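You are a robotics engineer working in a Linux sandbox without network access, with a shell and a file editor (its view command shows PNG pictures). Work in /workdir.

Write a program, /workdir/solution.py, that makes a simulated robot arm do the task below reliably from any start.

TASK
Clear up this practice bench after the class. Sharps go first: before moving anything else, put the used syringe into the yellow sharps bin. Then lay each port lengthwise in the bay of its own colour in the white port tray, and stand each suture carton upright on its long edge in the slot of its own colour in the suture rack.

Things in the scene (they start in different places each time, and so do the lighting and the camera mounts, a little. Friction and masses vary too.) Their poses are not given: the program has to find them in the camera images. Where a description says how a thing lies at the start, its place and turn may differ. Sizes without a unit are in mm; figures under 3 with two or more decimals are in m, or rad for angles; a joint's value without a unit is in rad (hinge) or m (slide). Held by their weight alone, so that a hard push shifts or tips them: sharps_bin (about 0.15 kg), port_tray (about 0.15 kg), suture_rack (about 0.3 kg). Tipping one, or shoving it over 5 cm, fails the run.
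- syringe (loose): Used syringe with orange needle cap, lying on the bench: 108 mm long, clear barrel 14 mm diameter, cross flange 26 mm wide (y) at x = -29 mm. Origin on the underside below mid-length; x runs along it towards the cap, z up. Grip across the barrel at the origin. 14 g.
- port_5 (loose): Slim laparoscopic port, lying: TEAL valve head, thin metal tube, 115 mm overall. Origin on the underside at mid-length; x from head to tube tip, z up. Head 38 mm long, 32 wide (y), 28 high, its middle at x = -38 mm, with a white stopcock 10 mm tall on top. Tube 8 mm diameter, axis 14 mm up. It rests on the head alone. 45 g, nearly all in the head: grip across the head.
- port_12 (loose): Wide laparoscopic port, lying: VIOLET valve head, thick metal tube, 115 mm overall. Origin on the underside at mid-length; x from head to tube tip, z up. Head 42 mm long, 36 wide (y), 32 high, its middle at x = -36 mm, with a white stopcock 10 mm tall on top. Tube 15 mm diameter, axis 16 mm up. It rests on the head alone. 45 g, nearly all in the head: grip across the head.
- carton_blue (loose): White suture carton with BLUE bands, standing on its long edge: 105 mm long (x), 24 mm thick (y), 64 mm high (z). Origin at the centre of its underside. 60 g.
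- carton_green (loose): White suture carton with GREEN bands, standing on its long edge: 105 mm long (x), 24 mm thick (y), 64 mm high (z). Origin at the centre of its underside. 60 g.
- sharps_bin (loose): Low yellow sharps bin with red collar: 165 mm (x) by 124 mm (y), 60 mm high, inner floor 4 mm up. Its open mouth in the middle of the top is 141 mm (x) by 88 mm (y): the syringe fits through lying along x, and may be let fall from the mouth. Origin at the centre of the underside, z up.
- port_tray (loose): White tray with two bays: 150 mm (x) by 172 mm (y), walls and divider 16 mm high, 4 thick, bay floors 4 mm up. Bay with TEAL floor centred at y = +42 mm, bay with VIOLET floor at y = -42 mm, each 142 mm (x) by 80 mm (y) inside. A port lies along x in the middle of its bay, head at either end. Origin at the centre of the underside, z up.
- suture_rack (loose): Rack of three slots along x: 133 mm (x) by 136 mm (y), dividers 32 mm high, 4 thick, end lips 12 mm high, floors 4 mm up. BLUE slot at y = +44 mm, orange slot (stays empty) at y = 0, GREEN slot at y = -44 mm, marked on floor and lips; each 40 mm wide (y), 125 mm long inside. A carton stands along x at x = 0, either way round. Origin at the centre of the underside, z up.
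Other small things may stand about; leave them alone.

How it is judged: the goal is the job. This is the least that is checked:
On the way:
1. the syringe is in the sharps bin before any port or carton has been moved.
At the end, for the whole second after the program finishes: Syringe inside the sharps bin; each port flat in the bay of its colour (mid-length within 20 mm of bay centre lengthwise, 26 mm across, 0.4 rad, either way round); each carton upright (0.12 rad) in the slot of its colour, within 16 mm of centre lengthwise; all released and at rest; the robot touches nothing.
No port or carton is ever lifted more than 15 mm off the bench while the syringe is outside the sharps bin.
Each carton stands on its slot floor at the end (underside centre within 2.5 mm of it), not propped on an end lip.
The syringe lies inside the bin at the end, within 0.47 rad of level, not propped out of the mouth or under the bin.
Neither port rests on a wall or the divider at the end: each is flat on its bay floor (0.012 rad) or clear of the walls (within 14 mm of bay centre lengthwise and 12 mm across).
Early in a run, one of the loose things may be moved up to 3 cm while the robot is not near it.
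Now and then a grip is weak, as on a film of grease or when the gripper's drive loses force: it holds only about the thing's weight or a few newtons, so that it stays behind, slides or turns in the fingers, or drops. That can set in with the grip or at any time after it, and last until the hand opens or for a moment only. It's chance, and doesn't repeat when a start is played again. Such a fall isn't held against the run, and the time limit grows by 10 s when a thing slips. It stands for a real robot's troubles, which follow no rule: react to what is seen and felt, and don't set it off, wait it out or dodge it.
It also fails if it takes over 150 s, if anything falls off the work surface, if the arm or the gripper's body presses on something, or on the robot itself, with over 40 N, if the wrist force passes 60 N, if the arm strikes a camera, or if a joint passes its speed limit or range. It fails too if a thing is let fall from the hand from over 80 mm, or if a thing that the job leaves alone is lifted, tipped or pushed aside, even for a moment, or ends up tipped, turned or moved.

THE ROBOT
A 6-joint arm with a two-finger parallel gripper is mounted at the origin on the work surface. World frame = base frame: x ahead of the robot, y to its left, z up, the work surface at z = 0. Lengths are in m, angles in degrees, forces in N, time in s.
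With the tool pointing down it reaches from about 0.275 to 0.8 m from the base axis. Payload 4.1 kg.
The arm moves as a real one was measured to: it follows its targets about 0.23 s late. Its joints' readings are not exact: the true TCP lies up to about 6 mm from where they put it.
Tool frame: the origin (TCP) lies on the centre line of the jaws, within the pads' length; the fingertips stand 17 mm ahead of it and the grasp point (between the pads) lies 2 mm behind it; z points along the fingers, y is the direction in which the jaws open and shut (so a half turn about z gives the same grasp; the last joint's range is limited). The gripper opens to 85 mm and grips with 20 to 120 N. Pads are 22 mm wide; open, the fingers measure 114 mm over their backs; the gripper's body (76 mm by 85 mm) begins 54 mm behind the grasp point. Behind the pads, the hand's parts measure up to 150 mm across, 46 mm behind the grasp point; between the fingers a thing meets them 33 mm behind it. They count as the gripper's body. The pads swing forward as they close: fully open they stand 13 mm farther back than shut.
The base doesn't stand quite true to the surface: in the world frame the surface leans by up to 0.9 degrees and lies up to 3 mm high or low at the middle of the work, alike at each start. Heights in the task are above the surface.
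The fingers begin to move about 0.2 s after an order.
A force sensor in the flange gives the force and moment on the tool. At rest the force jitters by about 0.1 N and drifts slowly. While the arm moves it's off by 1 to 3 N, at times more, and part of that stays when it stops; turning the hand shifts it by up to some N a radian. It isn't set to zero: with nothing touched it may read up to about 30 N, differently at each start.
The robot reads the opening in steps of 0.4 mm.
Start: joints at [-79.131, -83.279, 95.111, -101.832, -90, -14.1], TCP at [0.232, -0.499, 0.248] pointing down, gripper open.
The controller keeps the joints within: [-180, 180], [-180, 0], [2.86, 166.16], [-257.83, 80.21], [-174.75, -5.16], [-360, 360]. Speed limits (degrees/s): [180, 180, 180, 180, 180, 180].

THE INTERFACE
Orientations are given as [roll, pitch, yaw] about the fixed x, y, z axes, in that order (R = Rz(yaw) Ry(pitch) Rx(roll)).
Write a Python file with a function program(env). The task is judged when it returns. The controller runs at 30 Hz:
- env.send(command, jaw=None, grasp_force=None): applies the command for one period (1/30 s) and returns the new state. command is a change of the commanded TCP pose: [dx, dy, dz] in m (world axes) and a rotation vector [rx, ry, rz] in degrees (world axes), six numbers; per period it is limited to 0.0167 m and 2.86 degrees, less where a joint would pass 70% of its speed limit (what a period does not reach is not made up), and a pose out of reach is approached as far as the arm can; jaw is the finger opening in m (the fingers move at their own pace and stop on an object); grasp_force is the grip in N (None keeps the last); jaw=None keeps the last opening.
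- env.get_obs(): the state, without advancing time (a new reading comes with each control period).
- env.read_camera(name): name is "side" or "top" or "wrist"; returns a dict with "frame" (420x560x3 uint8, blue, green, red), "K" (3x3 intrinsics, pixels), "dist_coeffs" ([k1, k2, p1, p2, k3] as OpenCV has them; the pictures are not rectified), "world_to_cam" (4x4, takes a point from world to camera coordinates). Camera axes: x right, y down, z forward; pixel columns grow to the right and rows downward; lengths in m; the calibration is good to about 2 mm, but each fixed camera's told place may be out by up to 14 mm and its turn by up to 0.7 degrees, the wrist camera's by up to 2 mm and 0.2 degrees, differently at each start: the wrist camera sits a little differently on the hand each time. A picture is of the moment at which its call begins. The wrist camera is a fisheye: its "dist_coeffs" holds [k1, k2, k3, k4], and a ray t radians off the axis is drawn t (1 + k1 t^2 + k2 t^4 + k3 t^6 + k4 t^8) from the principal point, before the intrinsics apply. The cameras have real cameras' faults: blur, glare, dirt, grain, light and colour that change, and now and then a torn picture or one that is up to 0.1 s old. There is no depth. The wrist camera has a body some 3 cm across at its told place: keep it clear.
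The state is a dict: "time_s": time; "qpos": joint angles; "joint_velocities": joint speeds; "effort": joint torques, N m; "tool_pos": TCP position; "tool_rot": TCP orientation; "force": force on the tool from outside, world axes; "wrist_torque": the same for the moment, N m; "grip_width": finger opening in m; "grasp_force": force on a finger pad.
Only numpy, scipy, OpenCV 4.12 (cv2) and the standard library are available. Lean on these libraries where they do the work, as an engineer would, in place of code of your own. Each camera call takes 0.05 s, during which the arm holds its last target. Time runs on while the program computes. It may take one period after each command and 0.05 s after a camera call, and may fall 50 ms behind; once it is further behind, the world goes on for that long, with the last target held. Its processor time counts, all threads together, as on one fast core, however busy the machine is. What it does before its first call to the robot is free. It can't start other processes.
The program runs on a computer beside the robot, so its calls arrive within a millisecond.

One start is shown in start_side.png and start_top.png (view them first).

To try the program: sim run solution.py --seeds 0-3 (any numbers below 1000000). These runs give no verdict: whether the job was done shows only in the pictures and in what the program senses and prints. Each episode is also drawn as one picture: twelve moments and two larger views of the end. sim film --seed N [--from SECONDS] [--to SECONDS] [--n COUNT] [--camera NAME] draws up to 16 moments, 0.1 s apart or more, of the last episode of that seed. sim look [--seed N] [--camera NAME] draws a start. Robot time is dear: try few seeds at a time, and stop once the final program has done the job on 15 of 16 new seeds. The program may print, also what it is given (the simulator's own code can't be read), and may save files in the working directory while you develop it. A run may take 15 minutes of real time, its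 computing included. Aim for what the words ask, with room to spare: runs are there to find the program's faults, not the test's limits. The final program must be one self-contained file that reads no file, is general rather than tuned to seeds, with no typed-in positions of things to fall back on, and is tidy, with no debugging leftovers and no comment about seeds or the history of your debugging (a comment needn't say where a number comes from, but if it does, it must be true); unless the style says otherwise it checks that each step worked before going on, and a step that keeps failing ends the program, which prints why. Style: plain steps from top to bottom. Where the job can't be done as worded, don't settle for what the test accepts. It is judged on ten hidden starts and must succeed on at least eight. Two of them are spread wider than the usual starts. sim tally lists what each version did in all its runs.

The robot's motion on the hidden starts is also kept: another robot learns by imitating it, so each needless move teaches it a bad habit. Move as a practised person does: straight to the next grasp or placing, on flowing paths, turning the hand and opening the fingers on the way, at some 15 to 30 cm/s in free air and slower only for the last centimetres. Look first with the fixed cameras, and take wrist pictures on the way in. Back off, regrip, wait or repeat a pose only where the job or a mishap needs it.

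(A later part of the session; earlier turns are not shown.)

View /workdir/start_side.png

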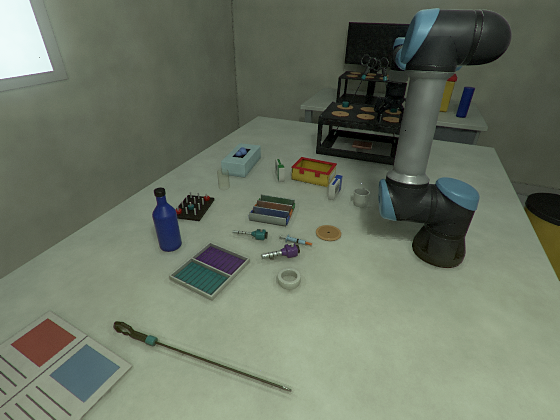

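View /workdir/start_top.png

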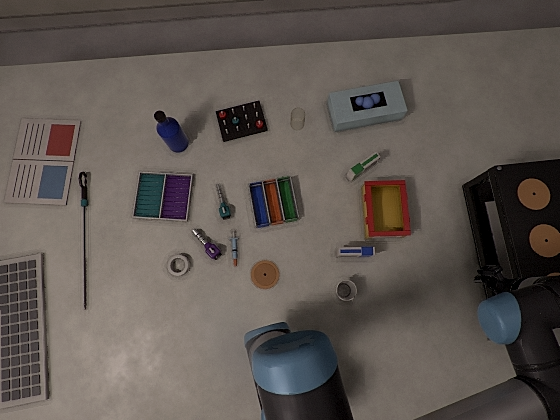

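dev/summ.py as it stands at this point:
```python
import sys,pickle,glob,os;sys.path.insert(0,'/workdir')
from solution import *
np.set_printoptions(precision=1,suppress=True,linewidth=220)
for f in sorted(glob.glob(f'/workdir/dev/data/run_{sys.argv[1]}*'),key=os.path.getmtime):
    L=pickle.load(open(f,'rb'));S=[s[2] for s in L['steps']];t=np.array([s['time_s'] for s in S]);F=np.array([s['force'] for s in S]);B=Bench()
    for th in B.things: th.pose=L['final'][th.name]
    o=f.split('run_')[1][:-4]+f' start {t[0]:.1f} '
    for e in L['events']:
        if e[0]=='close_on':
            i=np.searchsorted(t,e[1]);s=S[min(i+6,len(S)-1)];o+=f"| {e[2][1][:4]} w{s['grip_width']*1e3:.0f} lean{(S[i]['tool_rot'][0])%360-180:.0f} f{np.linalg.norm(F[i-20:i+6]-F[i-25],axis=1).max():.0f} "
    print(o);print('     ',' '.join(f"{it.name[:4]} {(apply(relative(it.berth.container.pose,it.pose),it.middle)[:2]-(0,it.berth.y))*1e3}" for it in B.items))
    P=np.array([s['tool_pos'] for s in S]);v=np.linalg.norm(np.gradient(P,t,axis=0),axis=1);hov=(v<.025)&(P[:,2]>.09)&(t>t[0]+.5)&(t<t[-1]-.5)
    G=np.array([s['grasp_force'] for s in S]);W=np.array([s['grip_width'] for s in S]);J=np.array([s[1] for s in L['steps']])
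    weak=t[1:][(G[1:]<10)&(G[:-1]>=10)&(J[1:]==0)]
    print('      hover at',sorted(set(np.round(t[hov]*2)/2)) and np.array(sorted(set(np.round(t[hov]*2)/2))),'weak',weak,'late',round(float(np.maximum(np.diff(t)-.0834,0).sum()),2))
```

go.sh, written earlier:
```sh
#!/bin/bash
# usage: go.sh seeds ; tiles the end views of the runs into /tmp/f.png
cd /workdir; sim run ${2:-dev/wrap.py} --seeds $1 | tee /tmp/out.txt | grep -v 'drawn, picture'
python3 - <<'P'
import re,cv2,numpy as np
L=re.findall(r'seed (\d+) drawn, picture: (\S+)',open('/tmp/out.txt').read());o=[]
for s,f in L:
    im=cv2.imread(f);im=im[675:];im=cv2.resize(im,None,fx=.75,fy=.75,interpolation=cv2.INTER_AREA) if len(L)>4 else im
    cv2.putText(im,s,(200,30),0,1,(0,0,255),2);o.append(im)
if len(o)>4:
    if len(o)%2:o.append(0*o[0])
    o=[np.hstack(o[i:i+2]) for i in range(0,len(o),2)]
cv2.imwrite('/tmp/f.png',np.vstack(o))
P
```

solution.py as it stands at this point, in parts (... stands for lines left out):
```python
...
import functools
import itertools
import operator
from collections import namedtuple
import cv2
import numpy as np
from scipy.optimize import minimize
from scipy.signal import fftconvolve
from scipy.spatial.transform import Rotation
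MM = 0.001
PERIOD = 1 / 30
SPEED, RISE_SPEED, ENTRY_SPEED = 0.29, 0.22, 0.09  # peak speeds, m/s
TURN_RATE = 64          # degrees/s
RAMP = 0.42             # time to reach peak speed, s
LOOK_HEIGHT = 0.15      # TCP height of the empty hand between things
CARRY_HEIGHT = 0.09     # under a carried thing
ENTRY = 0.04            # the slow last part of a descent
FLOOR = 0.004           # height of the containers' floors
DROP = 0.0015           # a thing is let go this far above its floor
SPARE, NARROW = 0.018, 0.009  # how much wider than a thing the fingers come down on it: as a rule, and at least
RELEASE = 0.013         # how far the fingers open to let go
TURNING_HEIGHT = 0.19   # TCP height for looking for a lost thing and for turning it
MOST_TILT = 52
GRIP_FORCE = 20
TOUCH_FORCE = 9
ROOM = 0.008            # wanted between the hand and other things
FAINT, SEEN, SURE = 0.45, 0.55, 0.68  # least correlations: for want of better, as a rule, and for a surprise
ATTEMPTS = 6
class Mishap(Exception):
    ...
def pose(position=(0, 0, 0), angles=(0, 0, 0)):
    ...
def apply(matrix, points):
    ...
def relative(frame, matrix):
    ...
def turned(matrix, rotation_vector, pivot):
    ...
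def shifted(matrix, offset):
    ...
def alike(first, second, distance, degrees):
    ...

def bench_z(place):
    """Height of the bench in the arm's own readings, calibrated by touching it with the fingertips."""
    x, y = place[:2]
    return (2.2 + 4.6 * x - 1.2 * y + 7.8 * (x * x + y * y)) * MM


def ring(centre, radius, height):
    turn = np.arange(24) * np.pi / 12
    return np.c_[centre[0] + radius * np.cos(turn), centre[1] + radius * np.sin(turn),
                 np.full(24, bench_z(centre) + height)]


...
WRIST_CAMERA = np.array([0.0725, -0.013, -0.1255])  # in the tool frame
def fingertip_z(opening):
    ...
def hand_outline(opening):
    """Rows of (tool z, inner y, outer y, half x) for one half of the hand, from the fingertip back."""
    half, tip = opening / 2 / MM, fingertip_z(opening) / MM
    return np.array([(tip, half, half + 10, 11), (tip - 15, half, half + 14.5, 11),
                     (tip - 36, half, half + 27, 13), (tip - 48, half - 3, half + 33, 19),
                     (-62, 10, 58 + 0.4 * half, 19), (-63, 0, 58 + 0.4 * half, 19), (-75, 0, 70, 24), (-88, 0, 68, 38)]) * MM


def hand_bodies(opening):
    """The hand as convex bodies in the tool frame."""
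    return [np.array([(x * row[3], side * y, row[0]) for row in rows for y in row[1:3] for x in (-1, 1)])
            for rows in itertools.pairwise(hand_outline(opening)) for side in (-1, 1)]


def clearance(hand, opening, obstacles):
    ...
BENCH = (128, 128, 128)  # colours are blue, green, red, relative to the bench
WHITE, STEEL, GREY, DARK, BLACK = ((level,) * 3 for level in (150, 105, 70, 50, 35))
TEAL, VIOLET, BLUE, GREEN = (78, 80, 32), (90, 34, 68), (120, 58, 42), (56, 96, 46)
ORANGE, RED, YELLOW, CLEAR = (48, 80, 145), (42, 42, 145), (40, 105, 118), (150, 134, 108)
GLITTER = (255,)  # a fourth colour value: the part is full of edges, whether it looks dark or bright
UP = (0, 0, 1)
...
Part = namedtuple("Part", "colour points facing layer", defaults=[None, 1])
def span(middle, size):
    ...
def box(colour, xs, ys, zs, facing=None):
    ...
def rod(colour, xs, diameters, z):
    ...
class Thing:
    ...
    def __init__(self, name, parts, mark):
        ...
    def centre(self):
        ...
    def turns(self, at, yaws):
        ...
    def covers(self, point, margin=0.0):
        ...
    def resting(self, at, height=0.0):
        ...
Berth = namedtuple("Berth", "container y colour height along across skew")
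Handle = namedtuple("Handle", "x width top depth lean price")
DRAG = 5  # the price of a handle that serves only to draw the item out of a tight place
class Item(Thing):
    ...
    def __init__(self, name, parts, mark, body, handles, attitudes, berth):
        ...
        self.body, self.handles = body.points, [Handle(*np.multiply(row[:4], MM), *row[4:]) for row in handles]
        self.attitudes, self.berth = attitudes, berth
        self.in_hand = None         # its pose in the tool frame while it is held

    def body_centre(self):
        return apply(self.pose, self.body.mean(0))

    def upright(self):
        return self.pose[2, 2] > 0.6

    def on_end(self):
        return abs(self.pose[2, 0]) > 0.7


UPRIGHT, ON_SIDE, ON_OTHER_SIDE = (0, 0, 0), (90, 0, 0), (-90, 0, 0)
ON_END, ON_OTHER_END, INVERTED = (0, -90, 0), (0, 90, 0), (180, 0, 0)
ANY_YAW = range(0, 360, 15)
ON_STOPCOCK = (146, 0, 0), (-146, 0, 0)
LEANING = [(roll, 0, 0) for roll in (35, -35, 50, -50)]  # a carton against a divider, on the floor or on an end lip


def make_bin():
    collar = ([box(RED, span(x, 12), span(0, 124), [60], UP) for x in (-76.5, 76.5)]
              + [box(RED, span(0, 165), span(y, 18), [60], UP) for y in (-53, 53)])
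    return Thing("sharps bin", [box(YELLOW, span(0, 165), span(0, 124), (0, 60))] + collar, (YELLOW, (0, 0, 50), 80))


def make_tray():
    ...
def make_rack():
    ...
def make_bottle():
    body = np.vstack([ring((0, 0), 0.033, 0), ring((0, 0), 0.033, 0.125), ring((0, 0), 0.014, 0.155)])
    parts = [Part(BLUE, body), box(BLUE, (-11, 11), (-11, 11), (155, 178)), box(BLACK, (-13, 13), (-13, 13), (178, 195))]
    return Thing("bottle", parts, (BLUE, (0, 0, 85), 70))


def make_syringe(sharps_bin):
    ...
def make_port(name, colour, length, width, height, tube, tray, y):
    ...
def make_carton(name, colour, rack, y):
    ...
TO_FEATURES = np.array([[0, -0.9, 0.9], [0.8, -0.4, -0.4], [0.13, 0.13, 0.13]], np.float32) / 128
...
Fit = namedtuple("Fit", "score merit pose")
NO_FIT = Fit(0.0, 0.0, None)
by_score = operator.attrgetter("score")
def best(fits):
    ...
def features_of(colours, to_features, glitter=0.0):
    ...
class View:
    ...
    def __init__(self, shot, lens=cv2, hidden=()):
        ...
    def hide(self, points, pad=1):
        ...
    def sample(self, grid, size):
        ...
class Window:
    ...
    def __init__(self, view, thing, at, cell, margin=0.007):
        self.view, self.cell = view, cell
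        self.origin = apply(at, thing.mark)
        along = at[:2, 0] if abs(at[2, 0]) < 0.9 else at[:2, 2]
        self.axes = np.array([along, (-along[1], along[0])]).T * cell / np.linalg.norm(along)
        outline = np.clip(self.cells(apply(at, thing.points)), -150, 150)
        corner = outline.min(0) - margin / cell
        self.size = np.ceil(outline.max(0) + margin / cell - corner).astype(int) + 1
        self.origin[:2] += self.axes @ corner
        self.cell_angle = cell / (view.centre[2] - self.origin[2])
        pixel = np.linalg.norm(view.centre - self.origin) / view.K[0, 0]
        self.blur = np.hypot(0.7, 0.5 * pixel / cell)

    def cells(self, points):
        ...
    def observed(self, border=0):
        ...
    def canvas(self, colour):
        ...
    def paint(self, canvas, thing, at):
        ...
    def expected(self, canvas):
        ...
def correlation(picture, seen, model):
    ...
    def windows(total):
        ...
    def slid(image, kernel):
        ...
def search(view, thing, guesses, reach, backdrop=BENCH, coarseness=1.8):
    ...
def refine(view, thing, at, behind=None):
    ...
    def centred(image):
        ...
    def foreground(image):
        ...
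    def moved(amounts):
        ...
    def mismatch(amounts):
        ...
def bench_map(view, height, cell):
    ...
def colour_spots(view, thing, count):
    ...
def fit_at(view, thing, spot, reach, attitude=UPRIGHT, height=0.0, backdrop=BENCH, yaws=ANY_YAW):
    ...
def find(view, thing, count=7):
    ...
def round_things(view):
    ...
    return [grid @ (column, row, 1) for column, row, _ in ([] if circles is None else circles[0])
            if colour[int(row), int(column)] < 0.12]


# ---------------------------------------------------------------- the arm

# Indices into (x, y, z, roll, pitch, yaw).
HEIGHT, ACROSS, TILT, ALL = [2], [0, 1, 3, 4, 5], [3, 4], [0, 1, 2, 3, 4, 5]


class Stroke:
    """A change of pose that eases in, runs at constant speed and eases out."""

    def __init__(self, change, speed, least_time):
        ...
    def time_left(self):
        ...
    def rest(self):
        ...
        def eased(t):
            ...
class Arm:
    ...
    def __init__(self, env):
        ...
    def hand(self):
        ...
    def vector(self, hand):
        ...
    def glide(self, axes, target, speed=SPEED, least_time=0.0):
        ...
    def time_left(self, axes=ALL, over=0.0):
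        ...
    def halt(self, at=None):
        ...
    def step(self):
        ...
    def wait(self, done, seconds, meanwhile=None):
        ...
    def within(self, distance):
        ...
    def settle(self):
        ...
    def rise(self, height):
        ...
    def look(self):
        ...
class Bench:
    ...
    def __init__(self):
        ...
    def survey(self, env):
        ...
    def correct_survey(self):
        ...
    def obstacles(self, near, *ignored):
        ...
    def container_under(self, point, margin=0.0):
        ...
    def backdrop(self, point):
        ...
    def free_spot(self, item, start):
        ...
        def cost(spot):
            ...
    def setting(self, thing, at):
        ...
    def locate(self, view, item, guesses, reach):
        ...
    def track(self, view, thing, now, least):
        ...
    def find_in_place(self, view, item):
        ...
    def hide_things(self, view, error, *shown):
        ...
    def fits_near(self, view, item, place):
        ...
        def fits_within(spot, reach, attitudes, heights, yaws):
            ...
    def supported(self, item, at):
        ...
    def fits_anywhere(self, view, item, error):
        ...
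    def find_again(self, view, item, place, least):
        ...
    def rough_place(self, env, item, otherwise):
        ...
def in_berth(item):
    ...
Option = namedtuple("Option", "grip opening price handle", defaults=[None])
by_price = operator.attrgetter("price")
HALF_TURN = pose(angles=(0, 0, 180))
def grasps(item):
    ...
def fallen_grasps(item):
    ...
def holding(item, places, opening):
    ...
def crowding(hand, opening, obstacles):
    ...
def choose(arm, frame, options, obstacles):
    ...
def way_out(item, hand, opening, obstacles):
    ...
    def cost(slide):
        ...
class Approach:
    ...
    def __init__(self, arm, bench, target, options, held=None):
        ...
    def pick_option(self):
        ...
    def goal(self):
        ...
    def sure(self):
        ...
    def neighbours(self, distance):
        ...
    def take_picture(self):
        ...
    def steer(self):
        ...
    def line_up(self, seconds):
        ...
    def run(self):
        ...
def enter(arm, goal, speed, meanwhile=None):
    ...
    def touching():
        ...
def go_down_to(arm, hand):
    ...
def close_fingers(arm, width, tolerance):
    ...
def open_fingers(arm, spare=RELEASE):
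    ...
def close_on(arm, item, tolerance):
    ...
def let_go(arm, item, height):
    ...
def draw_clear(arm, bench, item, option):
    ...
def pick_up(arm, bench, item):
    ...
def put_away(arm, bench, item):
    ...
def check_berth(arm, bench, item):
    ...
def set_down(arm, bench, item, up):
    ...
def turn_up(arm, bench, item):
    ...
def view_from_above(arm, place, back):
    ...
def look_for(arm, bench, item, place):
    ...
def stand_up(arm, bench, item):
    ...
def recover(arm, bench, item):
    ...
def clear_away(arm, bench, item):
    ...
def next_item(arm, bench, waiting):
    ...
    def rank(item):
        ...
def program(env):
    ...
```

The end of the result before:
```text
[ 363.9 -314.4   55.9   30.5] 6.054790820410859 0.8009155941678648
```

```bash
cd /workdir && sed -n '/^# -* the arm/,/^# -* moves/p' solution.py | sed -n '112,420p'; awk 'length>120{print FILENAME": "FNR": "length}' solution.py; wc -l solution.py
```

```bash
cd /workdir && sed -n '/^# -* moves/,$p' solution.py
```

```text
        return View(self.env.read_camera("wrist"), cv2.fisheye, bodies), hand


# ---------------------------------------------------------------- what is where

class Bench:
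    """The believed poses of everything on the bench."""

    def __init__(self):
        self.containers = sharps_bin, tray, rack = make_bin(), make_tray(), make_rack()
        self.syringe = make_syringe(sharps_bin)
        self.ports = [make_port("violet port", VIOLET, 42, 36, 32, 15, tray, -42),
                      make_port("teal port", TEAL, 38, 32, 28, 8, tray, 42)]
        self.cartons = [make_carton("blue carton", BLUE, rack, 44), make_carton("green carton", GREEN, rack, -44)]
        self.items = [*self.cartons, *self.ports, self.syringe]
        self.things = [*self.containers, *self.items]
        self.bottle = make_bottle()
        self.clutter = np.empty((0, 3))     # outlines of the things to leave alone
        self.surveyed = {}                  # where the fixed cameras saw each thing
        self.survey_error = np.zeros(2)

    def survey(self, env):
        """Finds everything with the top camera; the side camera helps where that one is unsure."""
        top_shot = env.read_camera("top")
        views = top, side = View(top_shot), View(env.read_camera("side"))
        for thing in self.things:
            fit = find(top, thing)
            if fit.score < 0.62:
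                fit = max(fit, find(side, thing), key=by_score)
            if fit.score < FAINT:
                raise Mishap(f"the {thing.name} is not to be seen")
            thing.pose = self.surveyed[thing] = fit.pose
            for view in views:
                view.hide(apply(fit.pose, thing.points))
        outlines = [ring(centre, 0.032, height) for centre in round_things(View(top_shot)) for height in (0.03, 0.06)
                    if not any(thing.covers(centre, 0.015) for thing in self.things)]
        fit = find(top, self.bottle, 1)
        if fit.score > SEEN:
            outlines += [ring(fit.pose[:2, 3], 0.035, height) for height in np.arange(0.04, 0.21, 0.02)]
        self.clutter = np.vstack([self.clutter, *outlines])

    def correct_survey(self):
        """Moves what only the fixed cameras have seen by the error found for the other things."""
        errors = [(thing.pose - at)[:2, 3] for thing, at in self.surveyed.items() if thing.confirmed_at > 0]
        if len(errors) > 1:
            self.survey_error = np.median(errors, axis=0)
            for thing, at in self.surveyed.items():
                if thing.seen_at < 0:
                    thing.pose = shifted(at, self.survey_error)

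    def obstacles(self, near, *ignored):
        """Points on the outlines of the other things within the hand's range of a place."""
        points = np.vstack([self.clutter + (*self.survey_error, 0)]
                           + [apply(thing.pose, thing.edges) for thing in self.things if thing not in ignored])
        points = points[np.linalg.norm(points[:, :2] - near[:2], axis=1) < 0.18]
        return np.vstack([points, (0, 0, 0)])

    def container_under(self, point, margin=0.0):
        return next((container for container in self.containers if container.covers(point, margin)), None)

    def backdrop(self, point):
        """The colour of the floor under a point."""
        container = self.container_under(point)
        if container is None:
            return BENCH
        y = apply(np.linalg.inv(container.pose), point)[1]
        berths = [item.berth for item in self.items if item.berth.container is container]
        return min(berths, key=lambda berth: abs(berth.y - y)).colour

    def free_spot(self, item, start):
        """A place for the item near `start`, with room round it and well within the arm's reach."""
        def cost(spot):
            room = np.linalg.norm(self.obstacles(spot, item)[:, :2] - spot, axis=1).min()
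            taken = self.container_under(np.r_[spot, 0]) is not None
            return taken + 5 * max(0.1 - room, 0) + np.linalg.norm(spot - start)
        spots = [radius * np.array([np.cos(turn), np.sin(turn)])
                 for radius in np.arange(0.43, 0.62, 0.045) for turn in np.arange(-0.8, 0.81, 0.08)]
        return min(spots, key=cost)

    def setting(self, thing, at):
        """The colour of the floor under a thing, and the container round it if there is one."""
        place = apply(at, thing.middle)
        return (self.backdrop(place), self.container_under(place, 0.02)) if thing in self.items else (BENCH, None)

    def locate(self, view, item, guesses, reach):
        """A precise fit from good guesses."""
        backdrop, behind = self.setting(item, guesses[0])
        return refine(view, item, search(view, item, guesses, reach, backdrop, 1.0).pose, behind)

    def track(self, view, thing, now, least):
        """Fits the thing near its believed pose. Two fits in a row that agree confirm it."""
        is_item = thing in self.items
        fresh = now - thing.seen_at < 0.6
        guess = thing.last_fit if fresh else thing.pose
        backdrop, behind = self.setting(thing, guess)
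        if not fresh and not behind:
            rough = search(view, thing, [guess], 0.06)
            if rough.score < 0.25:
                return
            yaws = range(0, 360, 18) if is_item and rough.score < 0.6 else (-20, -10, 0, 10, 20)
            guess = search(view, thing, thing.turns(rough.pose, yaws), 0.012).pose
        turns = [(-13, 0, 13), (167, 180, 193)] if is_item else [(0,)]
        ways = [search(view, thing, thing.turns(guess, yaws), 0.016, backdrop, 1.3) for yaws in turns]
        if min(way.score for way in ways) < 0.1:
            return
        heading = thing.heading + sum(way.score * way.pose[:2, 0] for way in ways)
        fit = refine(view, thing, max(ways, key=lambda way: heading @ way.pose[:2, 0]).pose, behind)
        if fit.score < least:
            return
        as_believed = any(alike(fit.pose, at, 0.07, 15) for at in thing.turns(thing.pose, (0, 180)))
        if as_believed or fit.score > SURE:
            agreed = fresh and alike(fit.pose, thing.last_fit, 4 * MM, 4)
            if agreed or (as_believed and thing.confirmed_at < 0):
                thing.pose = fit.pose
            if agreed:
                thing.confirmed_at = now
            thing.last_fit, thing.seen_at, thing.heading = fit.pose, now, heading

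    def find_in_place(self, view, item):
        """Whether the item still stands where it was left. One that is on end may face any way."""
        pivot = item.body_centre()
        yaws = ANY_YAW if item.on_end() else (0,)
        fit = self.locate(view, item, [turned(item.pose, (0, 0, yaw), pivot) for yaw in yaws], 0.012)
        if fit.score < SEEN or np.linalg.norm(apply(fit.pose, item.body.mean(0)) - pivot) > 8 * MM:
            return False
        item.pose = fit.pose
        return True

    def hide_things(self, view, error, *shown):
        for thing in self.things:
            if thing not in shown:
                view.hide(apply(shifted(thing.pose, -error), thing.points))

    def fits_near(self, view, item, place):
        """Fits of the item near a place, which may be in or on a container.

        A wide search in the first few attitudes is followed by a narrow one, in all, round the best find.
        """
        container = self.container_under(place, 0.07)
        self.hide_things(view, np.zeros(2), item, container)

        def fits_within(spot, reach, attitudes, heights, yaws):
            rough = [fit_at(view, item, spot, reach, attitude, height, self.backdrop(spot) if height else BENCH,
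                            ANY_YAW if attitude in (ON_END, ON_OTHER_END) else yaws)
                     for attitude in attitudes for height in heights]
            rough = [fit for fit in rough if fit.score > 0.3 and self.supported(item, fit.pose)]
            return [refine(view, item, fit.pose, container) for fit in sorted(rough, key=by_score)[-7:]]

        attitudes, heights = item.attitudes, [0.0]
        if container:
            attitudes = [attitude for attitude in attitudes if attitude != INVERTED]
            heights += [FLOOR, container.high[2]]
        fits = [refine(view, item, item.pose, container), *fits_within(place, 0.08, attitudes[:3], heights[:2], ANY_YAW)]
        lead = best(fits)
        if lead.score > 0.3:
            spot, reach = apply(lead.pose, item.mark), item.mark[2] + 5 * MM
            yaws = np.degrees(np.arctan2(*lead.pose[1::-1, 0])) + np.array([-8, 0, 8, 172, 180, 188])
            fits += fits_within(spot, reach, attitudes, heights, ANY_YAW if abs(lead.pose[2, 0]) > 0.7 else yaws)
            if container and item in self.cartons:
                fits += fits_within(spot, reach, LEANING, [FLOOR], yaws)
        return fits

    def supported(self, item, at):
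        """Whether a pose off the bench has a container under it, and one on the bench has none."""
        centre = apply(at, item.body.mean(0))
        raised = apply(at, item.points)[:, 2].min() - bench_z(centre) > FLOOR / 2
        return bool(self.container_under(centre, 0.01)) if raised else not self.container_under(centre, -0.005)

    def fits_anywhere(self, view, item, error):
        """Fits of the item in every attitude on the open bench, from a camera that is out by `error`."""
        self.hide_things(view, error, item)
        rough = [fit_at(view, item, spot, 0.04, attitude)
                 for spot in colour_spots(view, item, 2) for attitude in item.attitudes]
        fits = [refine(view, item, fit.pose) for fit in sorted(rough, key=by_score)[-5:]]
        return [fit._replace(pose=shifted(fit.pose, error)) for fit in fits if fit.score > SEEN]

    def find_again(self, view, item, place, least):
        """Whether a wrist picture shows the lost item; it is sought first near the place."""
        fits = [fit for fit in self.fits_near(view, item, place) if fit.score > least]
        if all(fit.score < SURE for fit in fits):
            fits += self.fits_anywhere(view, item, np.zeros(2))
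        fits = [fit for fit in fits if fit.score > SURE or abs(fit.pose[2, 0]) < 0.7]  # Few things land on end.
        if fits:
            item.pose = max(fits, key=lambda fit: fit.merit * fit.score ** 4).pose
        return bool(fits)

    def rough_place(self, env, item, otherwise):
        """Where the fixed cameras see the lost item, if they do."""
        fits = [fit for camera in ("top", "side")
                for fit in self.fits_anywhere(View(env.read_camera(camera)), item, self.survey_error)]
        return apply(max(fits, key=by_score).pose, item.middle) if fits else otherwise


def in_berth(item):
    berth = item.berth
    local = relative(berth.container.pose, item.pose)
    x, y = apply(local, item.middle)[:2]
    return (local[2, 2] > 0.99 and local[2, 3] < FLOOR + 0.01 and abs(x) < berth.along
            and abs(y - berth.y) < berth.across and abs(local[0, 0]) >= np.cos(np.radians(berth.skew)))


# ---------------------------------------------------------------- choosing where the hand goes

# The hand's pose in the frame of the place it is bound for, its opening, and the price of this choice.
Option = namedtuple("Option", "grip opening price handle", defaults=[None])
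by_price = operator.attrgetter("price")
HALF_TURN = pose(angles=(0, 0, 180))


@functools.cache
def grasps(item):
    """Ways to take an upright item from above: plainly, or narrow, leaning or off centre where there is little room."""
    options = []
    for handle, lean, spare in itertools.product(item.handles, range(-30, 31, 5), (SPARE, NARROW)):
        if abs(lean) <= handle.lean and (handle.price < DRAG or spare < SPARE):
            opening = handle.width + spare
            tips = max(handle.top - handle.depth, 1.2 * MM + (opening / 2 + 0.008) * np.sin(np.radians(abs(lean))))
            grip = (pose((handle.x, 0, (tips + handle.top) / 2), (180 + lean, 0, 0))
                    @ pose((0, 0, (handle.top - tips) / 2 - fingertip_z(handle.width))))
            price = handle.price + abs(lean) / 8 + (0.7 if spare < SPARE else 0)
            options += [Option(grip @ flip, opening, price, handle) for flip in (np.eye(4), HALF_TURN)]
    return sorted(options, key=by_price)


def fallen_grasps(item):
    """Ways to take a fallen item: slanted at a corner, to turn it a quarter, or from above, only to move it."""
    up = item.pose[2, :3]
    options = []
    ends = [(1, 0, 0), (-1, 0, 0)] if ON_OTHER_END in item.attitudes else [(1, 0, 0)]
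    for side in [UP] if item.on_end() else ends:
        side = np.array(side) - up * (up @ side)
        side /= np.linalg.norm(side)
        across = np.cross(up, side)
        heights, lengths, widths = item.body @ up, item.body @ side, item.points @ across
        middle = across * (widths.min() + widths.max()) / 2
        corner = sum(axis * max(extent.max() - 0.012, extent.min() + 0.024)
                     for axis, extent in ((up, heights), (side, lengths)))
        centre = side * lengths.mean() + up * (heights.max() + 0.002)
        for (place, down, price), jaws, spare in itertools.product(
                ((corner, -(up + side) / np.sqrt(2), 0), (centre, -up, 4)), (across, -across), (0.024, 0.012)):
            grip = pose(middle + place)
            grip[:3, :3] = np.c_[np.cross(jaws, down), jaws, down]
            options.append(Option(grip, min(np.ptp(widths) + spare, 0.085), price + (2 if spare < 0.02 else 0)))
    return options


def holding(item, places, opening):
    """The hand poses that bring the held item to each of the places."""
    return [Option(place @ np.linalg.inv(item.in_hand), opening, 0) for place in places]


def crowding(hand, opening, obstacles):
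    """The price of leaving the hand too little room."""
    room = clearance(hand, opening, obstacles)
    return max(ROOM - room, 0) / (2 * MM) + max(2 * MM - room, 0) / MM


def choose(arm, frame, options, obstacles):
    """The option that leaves the hand room and turns it least."""
    chosen, least = None, np.inf
    for option in sorted(options, key=by_price):
        hand = frame @ option.grip
        if option.price >= least or hand[2, 2] > -np.cos(np.radians(MOST_TILT)):
            continue
        angles = arm.vector(hand)[3:]
        stretch = max(abs(np.linalg.norm(apply(hand, (0, 0, -0.25))[:2]) - 0.53) - 0.24, 0)
        cost = (option.price + stretch / 0.02 + np.linalg.norm(angles - arm.goal[3:]) / 60
                + max(abs(angles[2]) - 180, 0) / 20)
        if cost < least:
            cost += crowding(hand, option.opening, obstacles)
        if cost < least:
            chosen, least = option, cost
    if chosen is None:
        raise Mishap("the hand would have to tilt too far")
    return chosen


def way_out(item, hand, opening, obstacles):
    """The short slide along the bench that gives a hemmed-in item room for the plain grasp."""
    plain = grasps(item)[0]

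    def cost(slide):
        total = crowding(shifted(item.pose @ plain.grip, slide), plain.opening, obstacles) + np.hypot(*slide) / 0.02
        for part in (slide / 3, 2 * slide / 3, slide):
            local = apply(np.linalg.inv(shifted(item.pose, part)), obstacles)[:, :2]
            in_the_way = np.all((local > item.low[:2] - 2 * MM) & (local < item.high[:2] + 2 * MM), axis=1)
            total += in_the_way.sum() + crowding(shifted(hand, part), opening, obstacles)
        return total
    return min((ring((0, 0), distance, 0)[i, :2] for distance in (0.025, 0.04, 0.06) for i in range(0, 24, 2)), key=cost)


# ---------------------------------------------------------------- moves
solution.py: 108: 125
solution.py: 262: 121
solution.py: 816: 121
solution.py: 952: 121
1286 solution.py
```

```text
# ---------------------------------------------------------------- moves

class Approach:
    """One flowing move across to a thing and down on it, steered by wrist pictures."""

    def __init__(self, arm, bench, target, options, held=None):
        self.arm, self.bench, self.target, self.options, self.held = arm, bench, target, options, held
        self.started, self.periods = arm.state["time_s"], 0
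        self.standoff, self.committed = ENTRY, False
        self.filled = any(item.stowed and item.berth.container is target for item in bench.items)
        self.view = self.sought = self.option = self.hand = self.room = None
        self.pick_option()

    def pick_option(self):
        """Once on the way down the hand keeps to its pose, even if the item turns out to lie the other way round."""
        frame, options = self.target.pose, self.options()
        if self.committed:
            options = [option for option in options if option.opening == self.option.opening
                       and option.price == self.option.price and alike(frame @ option.grip, self.hand, 0.02, 20)]
        if options:
            obstacles = self.bench.obstacles(frame[:3, 3], self.held or self.target)
            self.option = choose(self.arm, frame, options, obstacles)
            self.hand = frame @ self.option.grip
            self.room = clearance(self.hand, self.option.opening, obstacles)
        if not self.held:
            self.arm.jaw = self.option.opening

    def goal(self):
        """A carried thing is lowered straight down; the empty hand comes in along its fingers."""
        return self.arm.vector(shifted(self.hand, self.standoff * (np.array(UP) if self.held else -self.hand[:3, 2])))

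    def sure(self):
        """A container that was found for an earlier item may now be hidden by that item and the held one."""
        target = self.target
        return self.filled or (target.confirmed_at > self.started and alike(target.last_fit, target.pose, 7 * MM, 7))

    def neighbours(self, distance):
        """The things near the place of a grasp that the wrist camera has yet to confirm."""
        return [thing for thing in self.bench.things
                if thing is not self.target and thing.confirmed_at < self.started and not (self.held or thing.stowed)
                and clearance(self.hand, self.option.opening, apply(thing.pose, thing.edges)) < distance]

    def take_picture(self):
        """A wrist picture in which the known things that may stand in front of the target are blanked out."""
        view, hand = self.arm.look()
        if self.held:
            view.hide(apply(hand @ self.held.in_hand, self.held.points), 6)
            known = [item for item in self.bench.items if item.stowed and item.berth.container is self.target]
        else:
            known = [thing for thing in self.bench.things if thing.high[2] > self.target.high[2]
                     and thing.confirmed_at > self.started and not thing.covers(self.target.body_centre())]
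        for thing in known:
            view.hide(apply(thing.pose, thing.points), 4)
        return view

    def steer(self):
        """Near the target: a picture of it every fourth period, in which its neighbours are found in between."""
        arm, bench, now = self.arm, self.bench, self.arm.state["time_s"]
        offset = arm.state["tool_pos"] - self.hand[:3, 3]
        if np.linalg.norm(offset[:2]) > 0.14 or (not self.standoff and offset[2] < ENTRY + 0.005):
            return
        phase, self.periods = self.periods % 4, self.periods + 1
        if phase == 0:
            self.view = self.take_picture()
            self.sought = [self.target] + ([] if self.committed else self.neighbours(0.05))
        if phase < len(self.sought):
            at_rest = not self.committed and arm.within(5 * MM)
            bench.track(self.view, self.sought[phase], now, FAINT if at_rest else SEEN)
            bench.correct_survey()
            self.pick_option()
            arm.glide(ACROSS, self.goal(), least_time=arm.time_left(ACROSS))

    def line_up(self, seconds):
        """Steers until the target's pose is sure and the hand will be over it within the given time."""
        if not self.arm.wait(lambda: self.sure() and self.arm.time_left(ACROSS, 3 * MM) < seconds,
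                             self.arm.time_left() + 2.5, self.steer):
            raise Mishap(f"the wrist camera does not find the {self.target.name}")

    def run(self):
        """True if the hand got all the way down without meeting anything."""
        arm = self.arm
        arm.glide(ACROSS, self.goal())
        if arm.goal[2] > LOOK_HEIGHT + 0.05:
            arm.glide(HEIGHT, max(LOOK_HEIGHT, self.goal()[2]), least_time=arm.time_left())
        self.line_up(0.45)
        arm.wait(lambda: not self.neighbours(0.02), 0.8, self.steer)
        self.line_up(0.45)
        if not self.held and self.room < -2 * MM:
            raise Mishap("there is no room for the hand")
        self.committed = True
        arm.glide(HEIGHT, self.goal(), RISE_SPEED)
        arm.wait(lambda: arm.time_left(HEIGHT) < 0.36, 2, self.steer)
        self.line_up(0.2)
        self.standoff = 0.0
        return enter(arm, self.goal(), ENTRY_SPEED, self.steer)


def enter(arm, goal, speed, meanwhile=None):
    """The last centimetres. Stops and returns False if the hand or what it holds meets something."""
    arm.glide(ALL, goal, speed)
    unloaded = arm.state["force"]

    def touching():
        return np.linalg.norm(arm.state["force"] - unloaded) > TOUCH_FORCE

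    if arm.wait(lambda: touching() or arm.within(3 * MM), arm.time_left() + 2, meanwhile) and not touching():
        return True
    arm.halt(arm.vector(shifted(arm.hand(), (0, 0, 0.5 * MM))))
    return False


def go_down_to(arm, hand):
    """Moves over a pose and down to it without looking; for the slanted poses in which the camera is no help."""
    goal = arm.vector(hand)
    arm.glide(ACROSS, goal)
    arm.settle()
    return enter(arm, goal, 0.7 * ENTRY_SPEED)


def close_fingers(arm, width, tolerance):
    """Closes the fingers and checks that they hold something of the right width."""
    arm.jaw = 0.0
    arm.wait(lambda: arm.state["grasp_force"] > GRIP_FORCE / 2 or arm.state["grip_width"] < width - tolerance, 0.7)
    arm.wait(lambda: arm.state["grip_width"] < width + tolerance / 2, 0.3)
    if abs(arm.state["grip_width"] - width) > tolerance:
        raise Mishap(f"the fingers closed to {arm.state['grip_width'] / MM:.0f} mm instead of {width / MM:.0f}")
    arm.held_width = min(arm.state["grip_width"], width)


def open_fingers(arm, spare=RELEASE):
    """Opens the fingers just enough to leave what is between them."""
    width, arm.held_width = arm.state["grip_width"], None
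    arm.jaw = min(width + spare, 0.085)
    if not arm.wait(lambda: arm.state["grip_width"] > min(width + 2 * MM, 0.083), 1.0):
        raise Mishap("the fingers do not open")


def close_on(arm, item, tolerance):
    """Grips the item and works out how it sits in the hand."""
    in_hand = relative(arm.hand(), item.pose)
    axis = np.argmax(np.abs(in_hand[1, :3]))
    if abs(in_hand[1, axis]) > 0.9:  # The pads will square it.
        squaring = Rotation.align_vectors([(0, np.sign(in_hand[1, axis]), 0)], [in_hand[:3, axis]])[0]
        in_hand = turned(in_hand, squaring.as_rotvec(degrees=True), apply(in_hand, item.body.mean(0)))
    across = apply(in_hand, item.body if item.upright() else item.points)[:, 1]
    close_fingers(arm, np.ptp(across), tolerance)
    item.in_hand = shifted(in_hand, (0, -(across.min() + across.max()) / 2))


def let_go(arm, item, height):
    """Leaves the held item on a surface at the given height and starts upwards."""
    open_fingers(arm)
    item.pose, item.in_hand = item.resting(arm.hand() @ item.in_hand, height), None
    arm.rise(max(LOOK_HEIGHT, arm.goal[2] + 0.06))


def draw_clear(arm, bench, item, option):
    """Grips a hemmed-in item where it can be reached and slides it into the open."""
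    slide = way_out(item, arm.hand(), option.opening, bench.obstacles(item.centre(), item))
    close_fingers(arm, option.handle.width, 6.5 * MM)
    rise = bench_z(arm.goal[:2] + slide) - bench_z(arm.goal) + 1.5 * MM
    if enter(arm, arm.goal + (*slide, rise, 0, 0, 0), ENTRY_SPEED):
        item.pose = shifted(item.pose, slide)
    open_fingers(arm, NARROW)
    arm.rise(LOOK_HEIGHT)


def pick_up(arm, bench, item):
    for _ in range(3):
        approach = Approach(arm, bench, item, lambda: grasps(item))
        if not approach.run():
            raise Mishap("the hand met something on the way down")
        bench.surveyed.pop(item, None)
        if approach.option.price < DRAG:
            strict = item in bench.ports and arm.hand()[2, 2] < -0.99  # On its side a port is only 6 mm wider.
            close_on(arm, item, (4.5 if strict else 10) * MM)
            arm.rise(arm.goal[2] + CARRY_HEIGHT)
            return
        draw_clear(arm, bench, item, approach.option)
    raise Mishap("it stays hemmed in")


def put_away(arm, bench, item):
    berth = item.berth
    places = [pose((0, berth.y, berth.height), (0, 0, flip)) for flip in (0, 180)]
    opening = arm.held_width + RELEASE
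    Approach(arm, bench, berth.container, lambda: holding(item, places, opening), held=item).run()
    let_go(arm, item, FLOOR)


def check_berth(arm, bench, item):
    """Looks at the item while the hand rises from it."""
    guesses = item.turns(item.pose, (0, -10, 10))
    for _ in range(5):
        fit = bench.locate(arm.look()[0], item, guesses, item.berth.across + 0.01)
        if fit.score > SEEN:
            item.pose = fit.pose
            if in_berth(item):
                return
        arm.wait(lambda: False, 0.1)
    raise Mishap("it is not seen in its place")


def set_down(arm, bench, item, up):
    """Puts the held item on a free part of the bench, with the side that is nearest to `up` on top."""
    spot = bench.free_spot(item, arm.goal[:2])
    attitude = max((pose(angles=angles) for angles in item.attitudes), key=lambda attitude: attitude[2, :3] @ up)
    places = [turned(attitude, (0, 0, yaw), np.zeros(3)) for yaw in range(0, 360, 30)]
    places = [item.resting(shifted(place, spot - apply(place, item.middle)[:2]), 3 * MM) for place in places]
    options = holding(item, places, arm.held_width + RELEASE)
    go_down_to(arm, choose(arm, np.eye(4), options, bench.obstacles(spot, item)).grip)
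    let_go(arm, item, 0.0)


def turn_up(arm, bench, item):
    """One step towards upright: from its side onto its end, from its end upright, or first into the open."""
    option = choose(arm, item.pose, fallen_grasps(item), bench.obstacles(item.centre(), item))
    next_up = -np.sqrt(2) * option.grip[:3, 2] - item.pose[2, :3]
    arm.jaw = option.opening
    if not go_down_to(arm, item.pose @ option.grip):
        raise Mishap("the hand met something on the way down")
    close_on(arm, item, 12 * MM)
    arm.rise(TURNING_HEIGHT)
    set_down(arm, bench, item, next_up)


def view_from_above(arm, place, back):
    """A wrist picture from the level, empty hand, `back` behind a place."""
    arm.rise(TURNING_HEIGHT)
    level = pose(angles=(180, 0, arm.goal[5]))
    viewpoint = place[:2] - back * level[:2, 0]
    viewpoint *= np.clip(np.linalg.norm(viewpoint), 0.34, 0.74) / np.linalg.norm(viewpoint)
    arm.glide(ACROSS, arm.vector(shifted(level, viewpoint)))
    arm.wait(lambda: arm.within(2 * MM), 6)
    return arm.look()[0]


def look_for(arm, bench, item, place):
    """Finds the item's pose afresh, from straight above it.

    If it is not near the place, it is sought from farther back and then with the fixed cameras.
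    """
    for least in (SEEN, SEEN, FAINT):
        if bench.find_again(view_from_above(arm, place, 0.02), item, place, least):
            if np.linalg.norm((apply(item.pose, item.mark) - place)[:2]) < 0.06:
                return
            place = item.centre()
        elif bench.find_again(view_from_above(arm, place, 0.12), item, place, SEEN):
            place = item.centre()
        else:
            place = bench.rough_place(arm.env, item, place)
    raise Mishap("it is not to be seen")


def stand_up(arm, bench, item):
    """Turns a fallen item upright. One that is on end is viewed from the side, to tell its top from its bottom."""
    for _ in range(4):
        if item.upright():
            return
        if item.on_end():
            view = view_from_above(arm, item.centre() + 0.12 * item.pose[:3, 2], 0.02)
            if not bench.find_in_place(view, item):
                look_for(arm, bench, item, item.centre())
                continue
        turn_up(arm, bench, item)
        if not item.on_end():
            look_for(arm, bench, item, item.centre())
    if not item.upright():
        raise Mishap("it is still not upright")


def recover(arm, bench, item):
    """After a mishap: frees the hand, finds the item, and stands it up if it has fallen over."""
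    bench.surveyed.pop(item, None)
    if arm.held_width:
        set_down(arm, bench, item, (arm.hand() @ item.in_hand)[2, :3])
    elif arm.jaw == 0 and arm.state["grasp_force"] > GRIP_FORCE / 10:
        open_fingers(arm)
    slipped = item.in_hand is not None
    place = apply(arm.hand() @ item.in_hand, item.middle) if slipped else item.centre()
    item.in_hand, item.heading = None, np.zeros(2)
    arm.rise(max(arm.goal[2], LOOK_HEIGHT - 0.03))
    arm.jaw = np.ptp(item.body[:, 1]) + SPARE
    arm.wait(lambda: arm.within(0.015), 1)
    stayed_behind = slipped and item.upright() and bench.find_in_place(arm.look()[0], item)
    if not stayed_behind:
        look_for(arm, bench, item, place)
        stand_up(arm, bench, item)


def clear_away(arm, bench, item):
    """Puts one item in its place, trying again after a mishap."""
    for attempt in range(ATTEMPTS):
        try:
            if attempt:
                recover(arm, bench, item)
            if not (attempt and in_berth(item)):
                pick_up(arm, bench, item)
                put_away(arm, bench, item)
                check_berth(arm, bench, item)
            item.stowed = True
            return
        except Mishap as mishap:
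            print(f"{arm.state['time_s']:.1f} s, {item.name}: {mishap}.")
    raise Mishap(f"the {item.name} could not be put away in {ATTEMPTS} attempts")


def next_item(arm, bench, waiting):
    """The nearest port, or else carton; but a carton that crowds a port goes before it."""
    def rank(item):
        plain = grasps(item)[0]
        others = [thing for thing in bench.things if thing is item or thing not in waiting]
        room = clearance(item.pose @ plain.grip, plain.opening, bench.obstacles(item.centre(), *others))
        return room < ROOM, item in bench.cartons, np.linalg.norm(item.centre()[:2] - arm.goal[:2])
    return min(waiting, key=rank)


def program(env):
    bench = Bench()
    arm = Arm(env)
    try:
        bench.survey(env)
        clear_away(arm, bench, bench.syringe)
        waiting = bench.ports + bench.cartons
        while waiting:
            item = next_item(arm, bench, waiting)
            clear_away(arm, bench, item)
            waiting.remove(item)
        print("The bench is clear.")
    except Mishap as mishap:
        print(f"Stopped: {mishap}.")
    arm.wait(lambda: arm.within(5 * MM), 2)
```

```bash
cd /workdir && cat > /tmp/e.py <<'E'
exec(open('dev/ed.py').read())
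import re
between("    def upright(self):","UPRIGHT, ON_SIDE, ON_OTHER_SIDE =",'''
''')
rep('''        return apply(self.pose, self.body.mean(0))

\nUPRIGHT''','''        return apply(self.pose, self.body.mean(0))


def upright(at):
    """Whether a pose has its top side up, if perhaps leaning."""
    return at[2, 2] > 0.6


def on_end(at):
    return abs(at[2, 0]) > 0.7


UPRIGHT''')
s=s.replace("item.upright()","upright(item.pose)").replace("item.on_end()","on_end(item.pose)")
rep("abs(lead.pose[2, 0]) > 0.7","on_end(lead.pose)")
rep("or abs(fit.pose[2, 0]) < 0.7]","or not on_end(fit.pose)]")
rep("along = at[:2, 0] if abs(at[2, 0]) < 0.9 else at[:2, 2]","along = at[:2, 2] if on_end(at) else at[:2, 0]")
rep("ANY_YAW = range(0, 360, 15)\n","")
rep("or on an end lip\n","or on an end lip\nANY_YAW = range(0, 360, 15)\n")
rep("HEIGHT, ACROSS, TILT, ALL = [2], [0, 1, 3, 4, 5], [3, 4], [0, 1, 2, 3, 4, 5]","HEIGHT, ACROSS, ALL = [2], [0, 1, 3, 4, 5], [0, 1, 2, 3, 4, 5]")
between("    half, tip = opening / 2 / MM","def hand_bodies",'''    half, tip = opening / 2 / MM, fingertip_z(opening) / MM
    link = 58 + 0.4 * half
    return np.array([(tip, half, half + 10, 11), (tip - 15, half, half + 14.5, 11),
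                     (tip - 36, half, half + 27, 13), (tip - 48, half - 3, half + 33, 19),
                     (-62, 10, link, 19), (-63, 0, link, 19), (-75, 0, 70, 24), (-88, 0, 68, 38)]) * MM


''')
rep('''    parts = [Part(BLUE, body), box(BLUE, (-11, 11), (-11, 11), (155, 178)), box(BLACK, (-13, 13), (-13, 13), (178, 195))]
''','''    parts = [Part(BLUE, body), box(BLUE, (-11, 11), (-11, 11), (155, 178)),
             box(BLACK, (-13, 13), (-13, 13), (178, 195))]
''')
rep('''        fits = [refine(view, item, item.pose, container), *fits_within(place, 0.08, attitudes[:3], heights[:2], ANY_YAW)]
''','''        fits = fits_within(place, 0.08, attitudes[:3], heights[:2], ANY_YAW)
        fits.append(refine(view, item, item.pose, container))
''')
rep('''    return min((ring((0, 0), distance, 0)[i, :2] for distance in (0.025, 0.04, 0.06) for i in range(0, 24, 2)), key=cost)''',
'''    return min(polar((0.025, 0.04, 0.06), range(0, 360, 30)), key=cost)''')
between("def ring(centre","# ------",'''def polar(radii, angles):
    """Points in the plane at each of the radii and angles."""
    turn = np.radians(angles)
    return np.vstack([radius * np.c_[np.cos(turn), np.sin(turn)] for radius in radii])


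def ring(centre, radius, height):
    return np.c_[polar([radius], range(0, 360, 15)) + centre[:2], np.full(24, bench_z(centre) + height)]


''')
between("        spots = [radius * np.array(","    def setting(",'''        return min(polar(np.arange(0.43, 0.62, 0.045), range(-45, 46, 5)), key=cost)

''')
rep("            if fit.score < FAINT:\n                raise","            if fit.score < 0.3:\n                raise")
rep("frame, options = self.target.pose, self.options()","frame, options = self.target.pose, self.options")
rep("lambda: grasps(item))","grasps(item))")
rep('''    places = [pose((0, berth.y, berth.height), (0, 0, flip)) for flip in (0, 180)]
    opening = arm.held_width + RELEASE
    Approach(arm, bench, berth.container, lambda: holding(item, places, opening), held=item).run()
''','''    places = [pose((0, berth.y, berth.height), (0, 0, flip)) for flip in (0, 180)]
    Approach(arm, bench, berth.container, holding(item, places, arm.held_width + RELEASE), held=item).run()
''')
rep('''def put_away(arm, bench, item):
''','''def put_away(arm, bench, item):
    """Lowers the held item into its place. One that has slid in the fingers touches down early and is let go there."""
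''')
rep('''def pick_up(arm, bench, item):
''','''def pick_up(arm, bench, item):
    """Grips the item and starts to lift it, after drawing it clear if it is hemmed in."""
''')
rep("        arm.wait(lambda: False, 0.1)\n","        for _ in range(3):\n            arm.step()\n")
rep('''    arm.halt(arm.vector(shifted(arm.hand(), (0, 0, 0.5 * MM))))
''','''    if not touching():  # The controller has left part of a command out.
        arm.sent = arm.vector(arm.hand())
    arm.halt(arm.vector(shifted(arm.hand(), (0, 0, 0.5 * MM))))
''')
rep('''"""The last centimetres. Stops and returns False''','''"""A slow, guarded move. Stops and returns False''')
rep('''        """Fits the thing near its believed pose. Two fits in a row that agree confirm it."""''','''        """Fits the thing near its believed pose. Two fits in a row that agree confirm it.

        An item is tried both ways round, and all the pictures so far decide between them.
        """''')
rep('''        """A container that was found for an earlier item may now be hidden by that item and the held one."""''','''        """Whether the target's pose is confirmed. A container that an earlier item went into is known already."""''')
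rep('''    """One flowing move across to a thing and down on it, steered by wrist pictures."""''','''    """One flowing move across to a thing and down on it, steered by wrist pictures.

    The options are given in the target's frame, so the hand's goal follows each new sighting.
    """''')
rep('''        return np.vstack([points, (0, 0, 0)])''','''        return np.vstack([points, (0, 0, 0)])  # with the arm's own foot, so that there is always one''')
rep('''    def hide_things(self, view, error, *shown):
''','''    def hide_things(self, view, error, *shown):
        """Blanks all but the things to be shown, in the view of a camera that is out by `error`."""
''')
rep('''def in_berth(item):
''','''def in_berth(item):
    """Whether the item's believed pose is the one it should end in."""
''')
rep('''def program(env):
''','''def program(env):
    """Looks the bench over, bins the syringe, then puts away the ports and the cartons."""
''')
rep('''    """The nearest port, or else carton; but a carton that crowds a port goes before it."""''','''    """The nearest port, or else carton; but one that another waiting item crowds has to wait for that one."""''')
save()
E
python3 /tmp/e.py; awk 'length>120{print FNR": "length}' solution.py; python3 -m pyflakes solution.py 2>&1 | head; sed -n 1,45p solution.py; sed -n '/^# A place where the pads/,/^def make_bin/p' solution.py
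echo '{"tag":"j","inject":"inj2.py","drops":{"violet port":15,"blue carton":0.95}}' > dev/cfg.json; dev/go.sh 12,10; python3 dev/summ.py j | cut -c1-300
```

View /tmp/f.png

```text
"""Clears the practice bench: syringe into the sharps bin, ports into the tray, cartons into the rack.

Each thing has a small coloured 3-D model. The fixed cameras find the models roughly, and wrist
pictures taken on the way in correct them. Motions are overlapping smooth strokes. The job itself
is in program(), at the end. Lengths are in m (models in mm), angles in degrees.
"""
import functools
import itertools
import operator
from collections import namedtuple

import cv2
import numpy as np
from scipy.optimize import minimize
from scipy.signal import fftconvolve
from scipy.spatial.transform import Rotation

MM = 0.001
PERIOD = 1 / 30
SPEED, RISE_SPEED, ENTRY_SPEED = 0.29, 0.22, 0.09  # peak speeds, m/s
TURN_RATE = 64          # degrees/s
RAMP = 0.42             # time to reach peak speed, s
LOOK_HEIGHT = 0.15      # TCP height of the empty hand between things
CARRY_HEIGHT = 0.09     # under a carried thing
ENTRY = 0.04            # the slow last part of a descent
FLOOR = 0.004           # height of the containers' floors
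DROP = 0.0015           # a thing is let go this far above its floor
SPARE, NARROW = 0.018, 0.009  # how much wider than a thing the fingers come down on it: as a rule, and at least
RELEASE = 0.013         # how far the fingers open to let go
TURNING_HEIGHT = 0.19   # TCP height for looking for a lost thing and for turning it
MOST_TILT = 52
GRIP_FORCE = 20
TOUCH_FORCE = 9
ROOM = 0.008            # wanted between the hand and other things
FAINT, SEEN, SURE = 0.45, 0.55, 0.68  # least correlations: for want of better, as a rule, and for a surprise
ATTEMPTS = 6


class Mishap(Exception):
    """A step did not work."""


# ---------------------------------------------------------------- geometry

def pose(position=(0, 0, 0), angles=(0, 0, 0)):
# A place where the pads can take an item: x on it, its width and top there, how far below that top the fingertips
# reach, how far the hand may lean, and the price of this choice.
Handle = namedtuple("Handle", "x width top depth lean price")
DRAG = 5  # the price of a handle that serves only to draw the item out of a tight place


class Item(Thing):
    """A thing to put away. `body` is the box by which it is taken when it has fallen over."""
    cell = 1.5 * MM
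    least_shown = 0.4

    def __init__(self, name, parts, mark, body, handles, attitudes, berth):
        super().__init__(name, parts, mark)
        self.body, self.handles = body.points, [Handle(*np.multiply(row[:4], MM), *row[4:]) for row in handles]
        self.attitudes, self.berth = attitudes, berth
        self.in_hand = None         # its pose in the tool frame while it is held

    def body_centre(self):
        return apply(self.pose, self.body.mean(0))


def upright(at):
    """Whether a pose has its top side up, if perhaps leaning."""
    return at[2, 2] > 0.6


def on_end(at):
    return abs(at[2, 0]) > 0.7


UPRIGHT, ON_SIDE, ON_OTHER_SIDE = (0, 0, 0), (90, 0, 0), (-90, 0, 0)
ON_END, ON_OTHER_END, INVERTED = (0, -90, 0), (0, 90, 0), (180, 0, 0)
ON_STOPCOCK = (146, 0, 0), (-146, 0, 0)
LEANING = [(roll, 0, 0) for roll in (35, -35, 50, -50)]  # a carton against a divider, on the floor or on an end lip
ANY_YAW = range(0, 360, 15)


def make_bin():
seed 12: ran (57.78 s, 2.58 s of it while the program computed)
  peaks (forces smoothed over 0.04 s; joint_speed as a share of its limit): {'wrist_N': 48.97, 'joint_speed': 0.47}
  printed:
    drop violet port 19.2
    21.3 s, violet port: it is not seen in its place.
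    drop blue carton 40.0
    40.7 s, blue carton: it slipped out of the fingers.
    The bench is clear.
    log j_1441 t 56.4
seed 10: stopped at 54.93 s: the force at the wrist passed 60 N (54.93 s, 2.73 s of it while the program computed)
  peaks (forces smoothed over 0.04 s; joint_speed as a share of its limit): {'wrist_N': 60.74, 'joint_speed': 0.36}
  printed:
    drop violet port 21.2
    21.8 s, violet port: it slipped out of the fingers.
    34.5 s, green carton: it slipped out of the fingers.
    drop blue carton 46.1
    46.7 s, blue carton: it slipped out of the fingers.
    log j_-4764 t 54.9
2 run
j_1441 start 1.0 | syri w13 lean0 f4 | viol w36 lean-0 f6 | viol w36 lean-0 f4 | teal w32 lean0 f5 | blue w24 lean0 f5 | blue w24 lean0 f3 | gree w24 lean0 f2 
      blue [-3.2 -1.3] gree [-2.1  0.8] viol [1.4 2.2] teal [-1.1 -6.5] syri [-1.5 -3.6]
      hover at [ 4.5  5.   5.5 14.  14.5 21.5 22.  23.  23.5 26.5 40.5 41.  41.5 42.  43.  43.5 46.5] weak [31.7] late 1.86
j_-4764 start 0.5 | syri w13 lean-0 f3 | teal w32 lean-0 f7 | viol w36 lean0 f8 | viol w38 lean10 f5 | gree w24 lean0 f4 | gree w24 lean0 f5 | blue w24 lean-0 f10 | blue w27 lean-20 f5 
      blue [ -2.8 -49.2] gree [-2.4 -1.1] viol [-4.2 -1.2] teal [-0.7  4.5] syri [-1.9  1. ]
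      hover at [23.  24.  25.  32.  32.5 35.5 36.5 37.  47.  47.5 48.  49.5 50.  50.5 51.  51.5] weak [34.1] late 2.6
```

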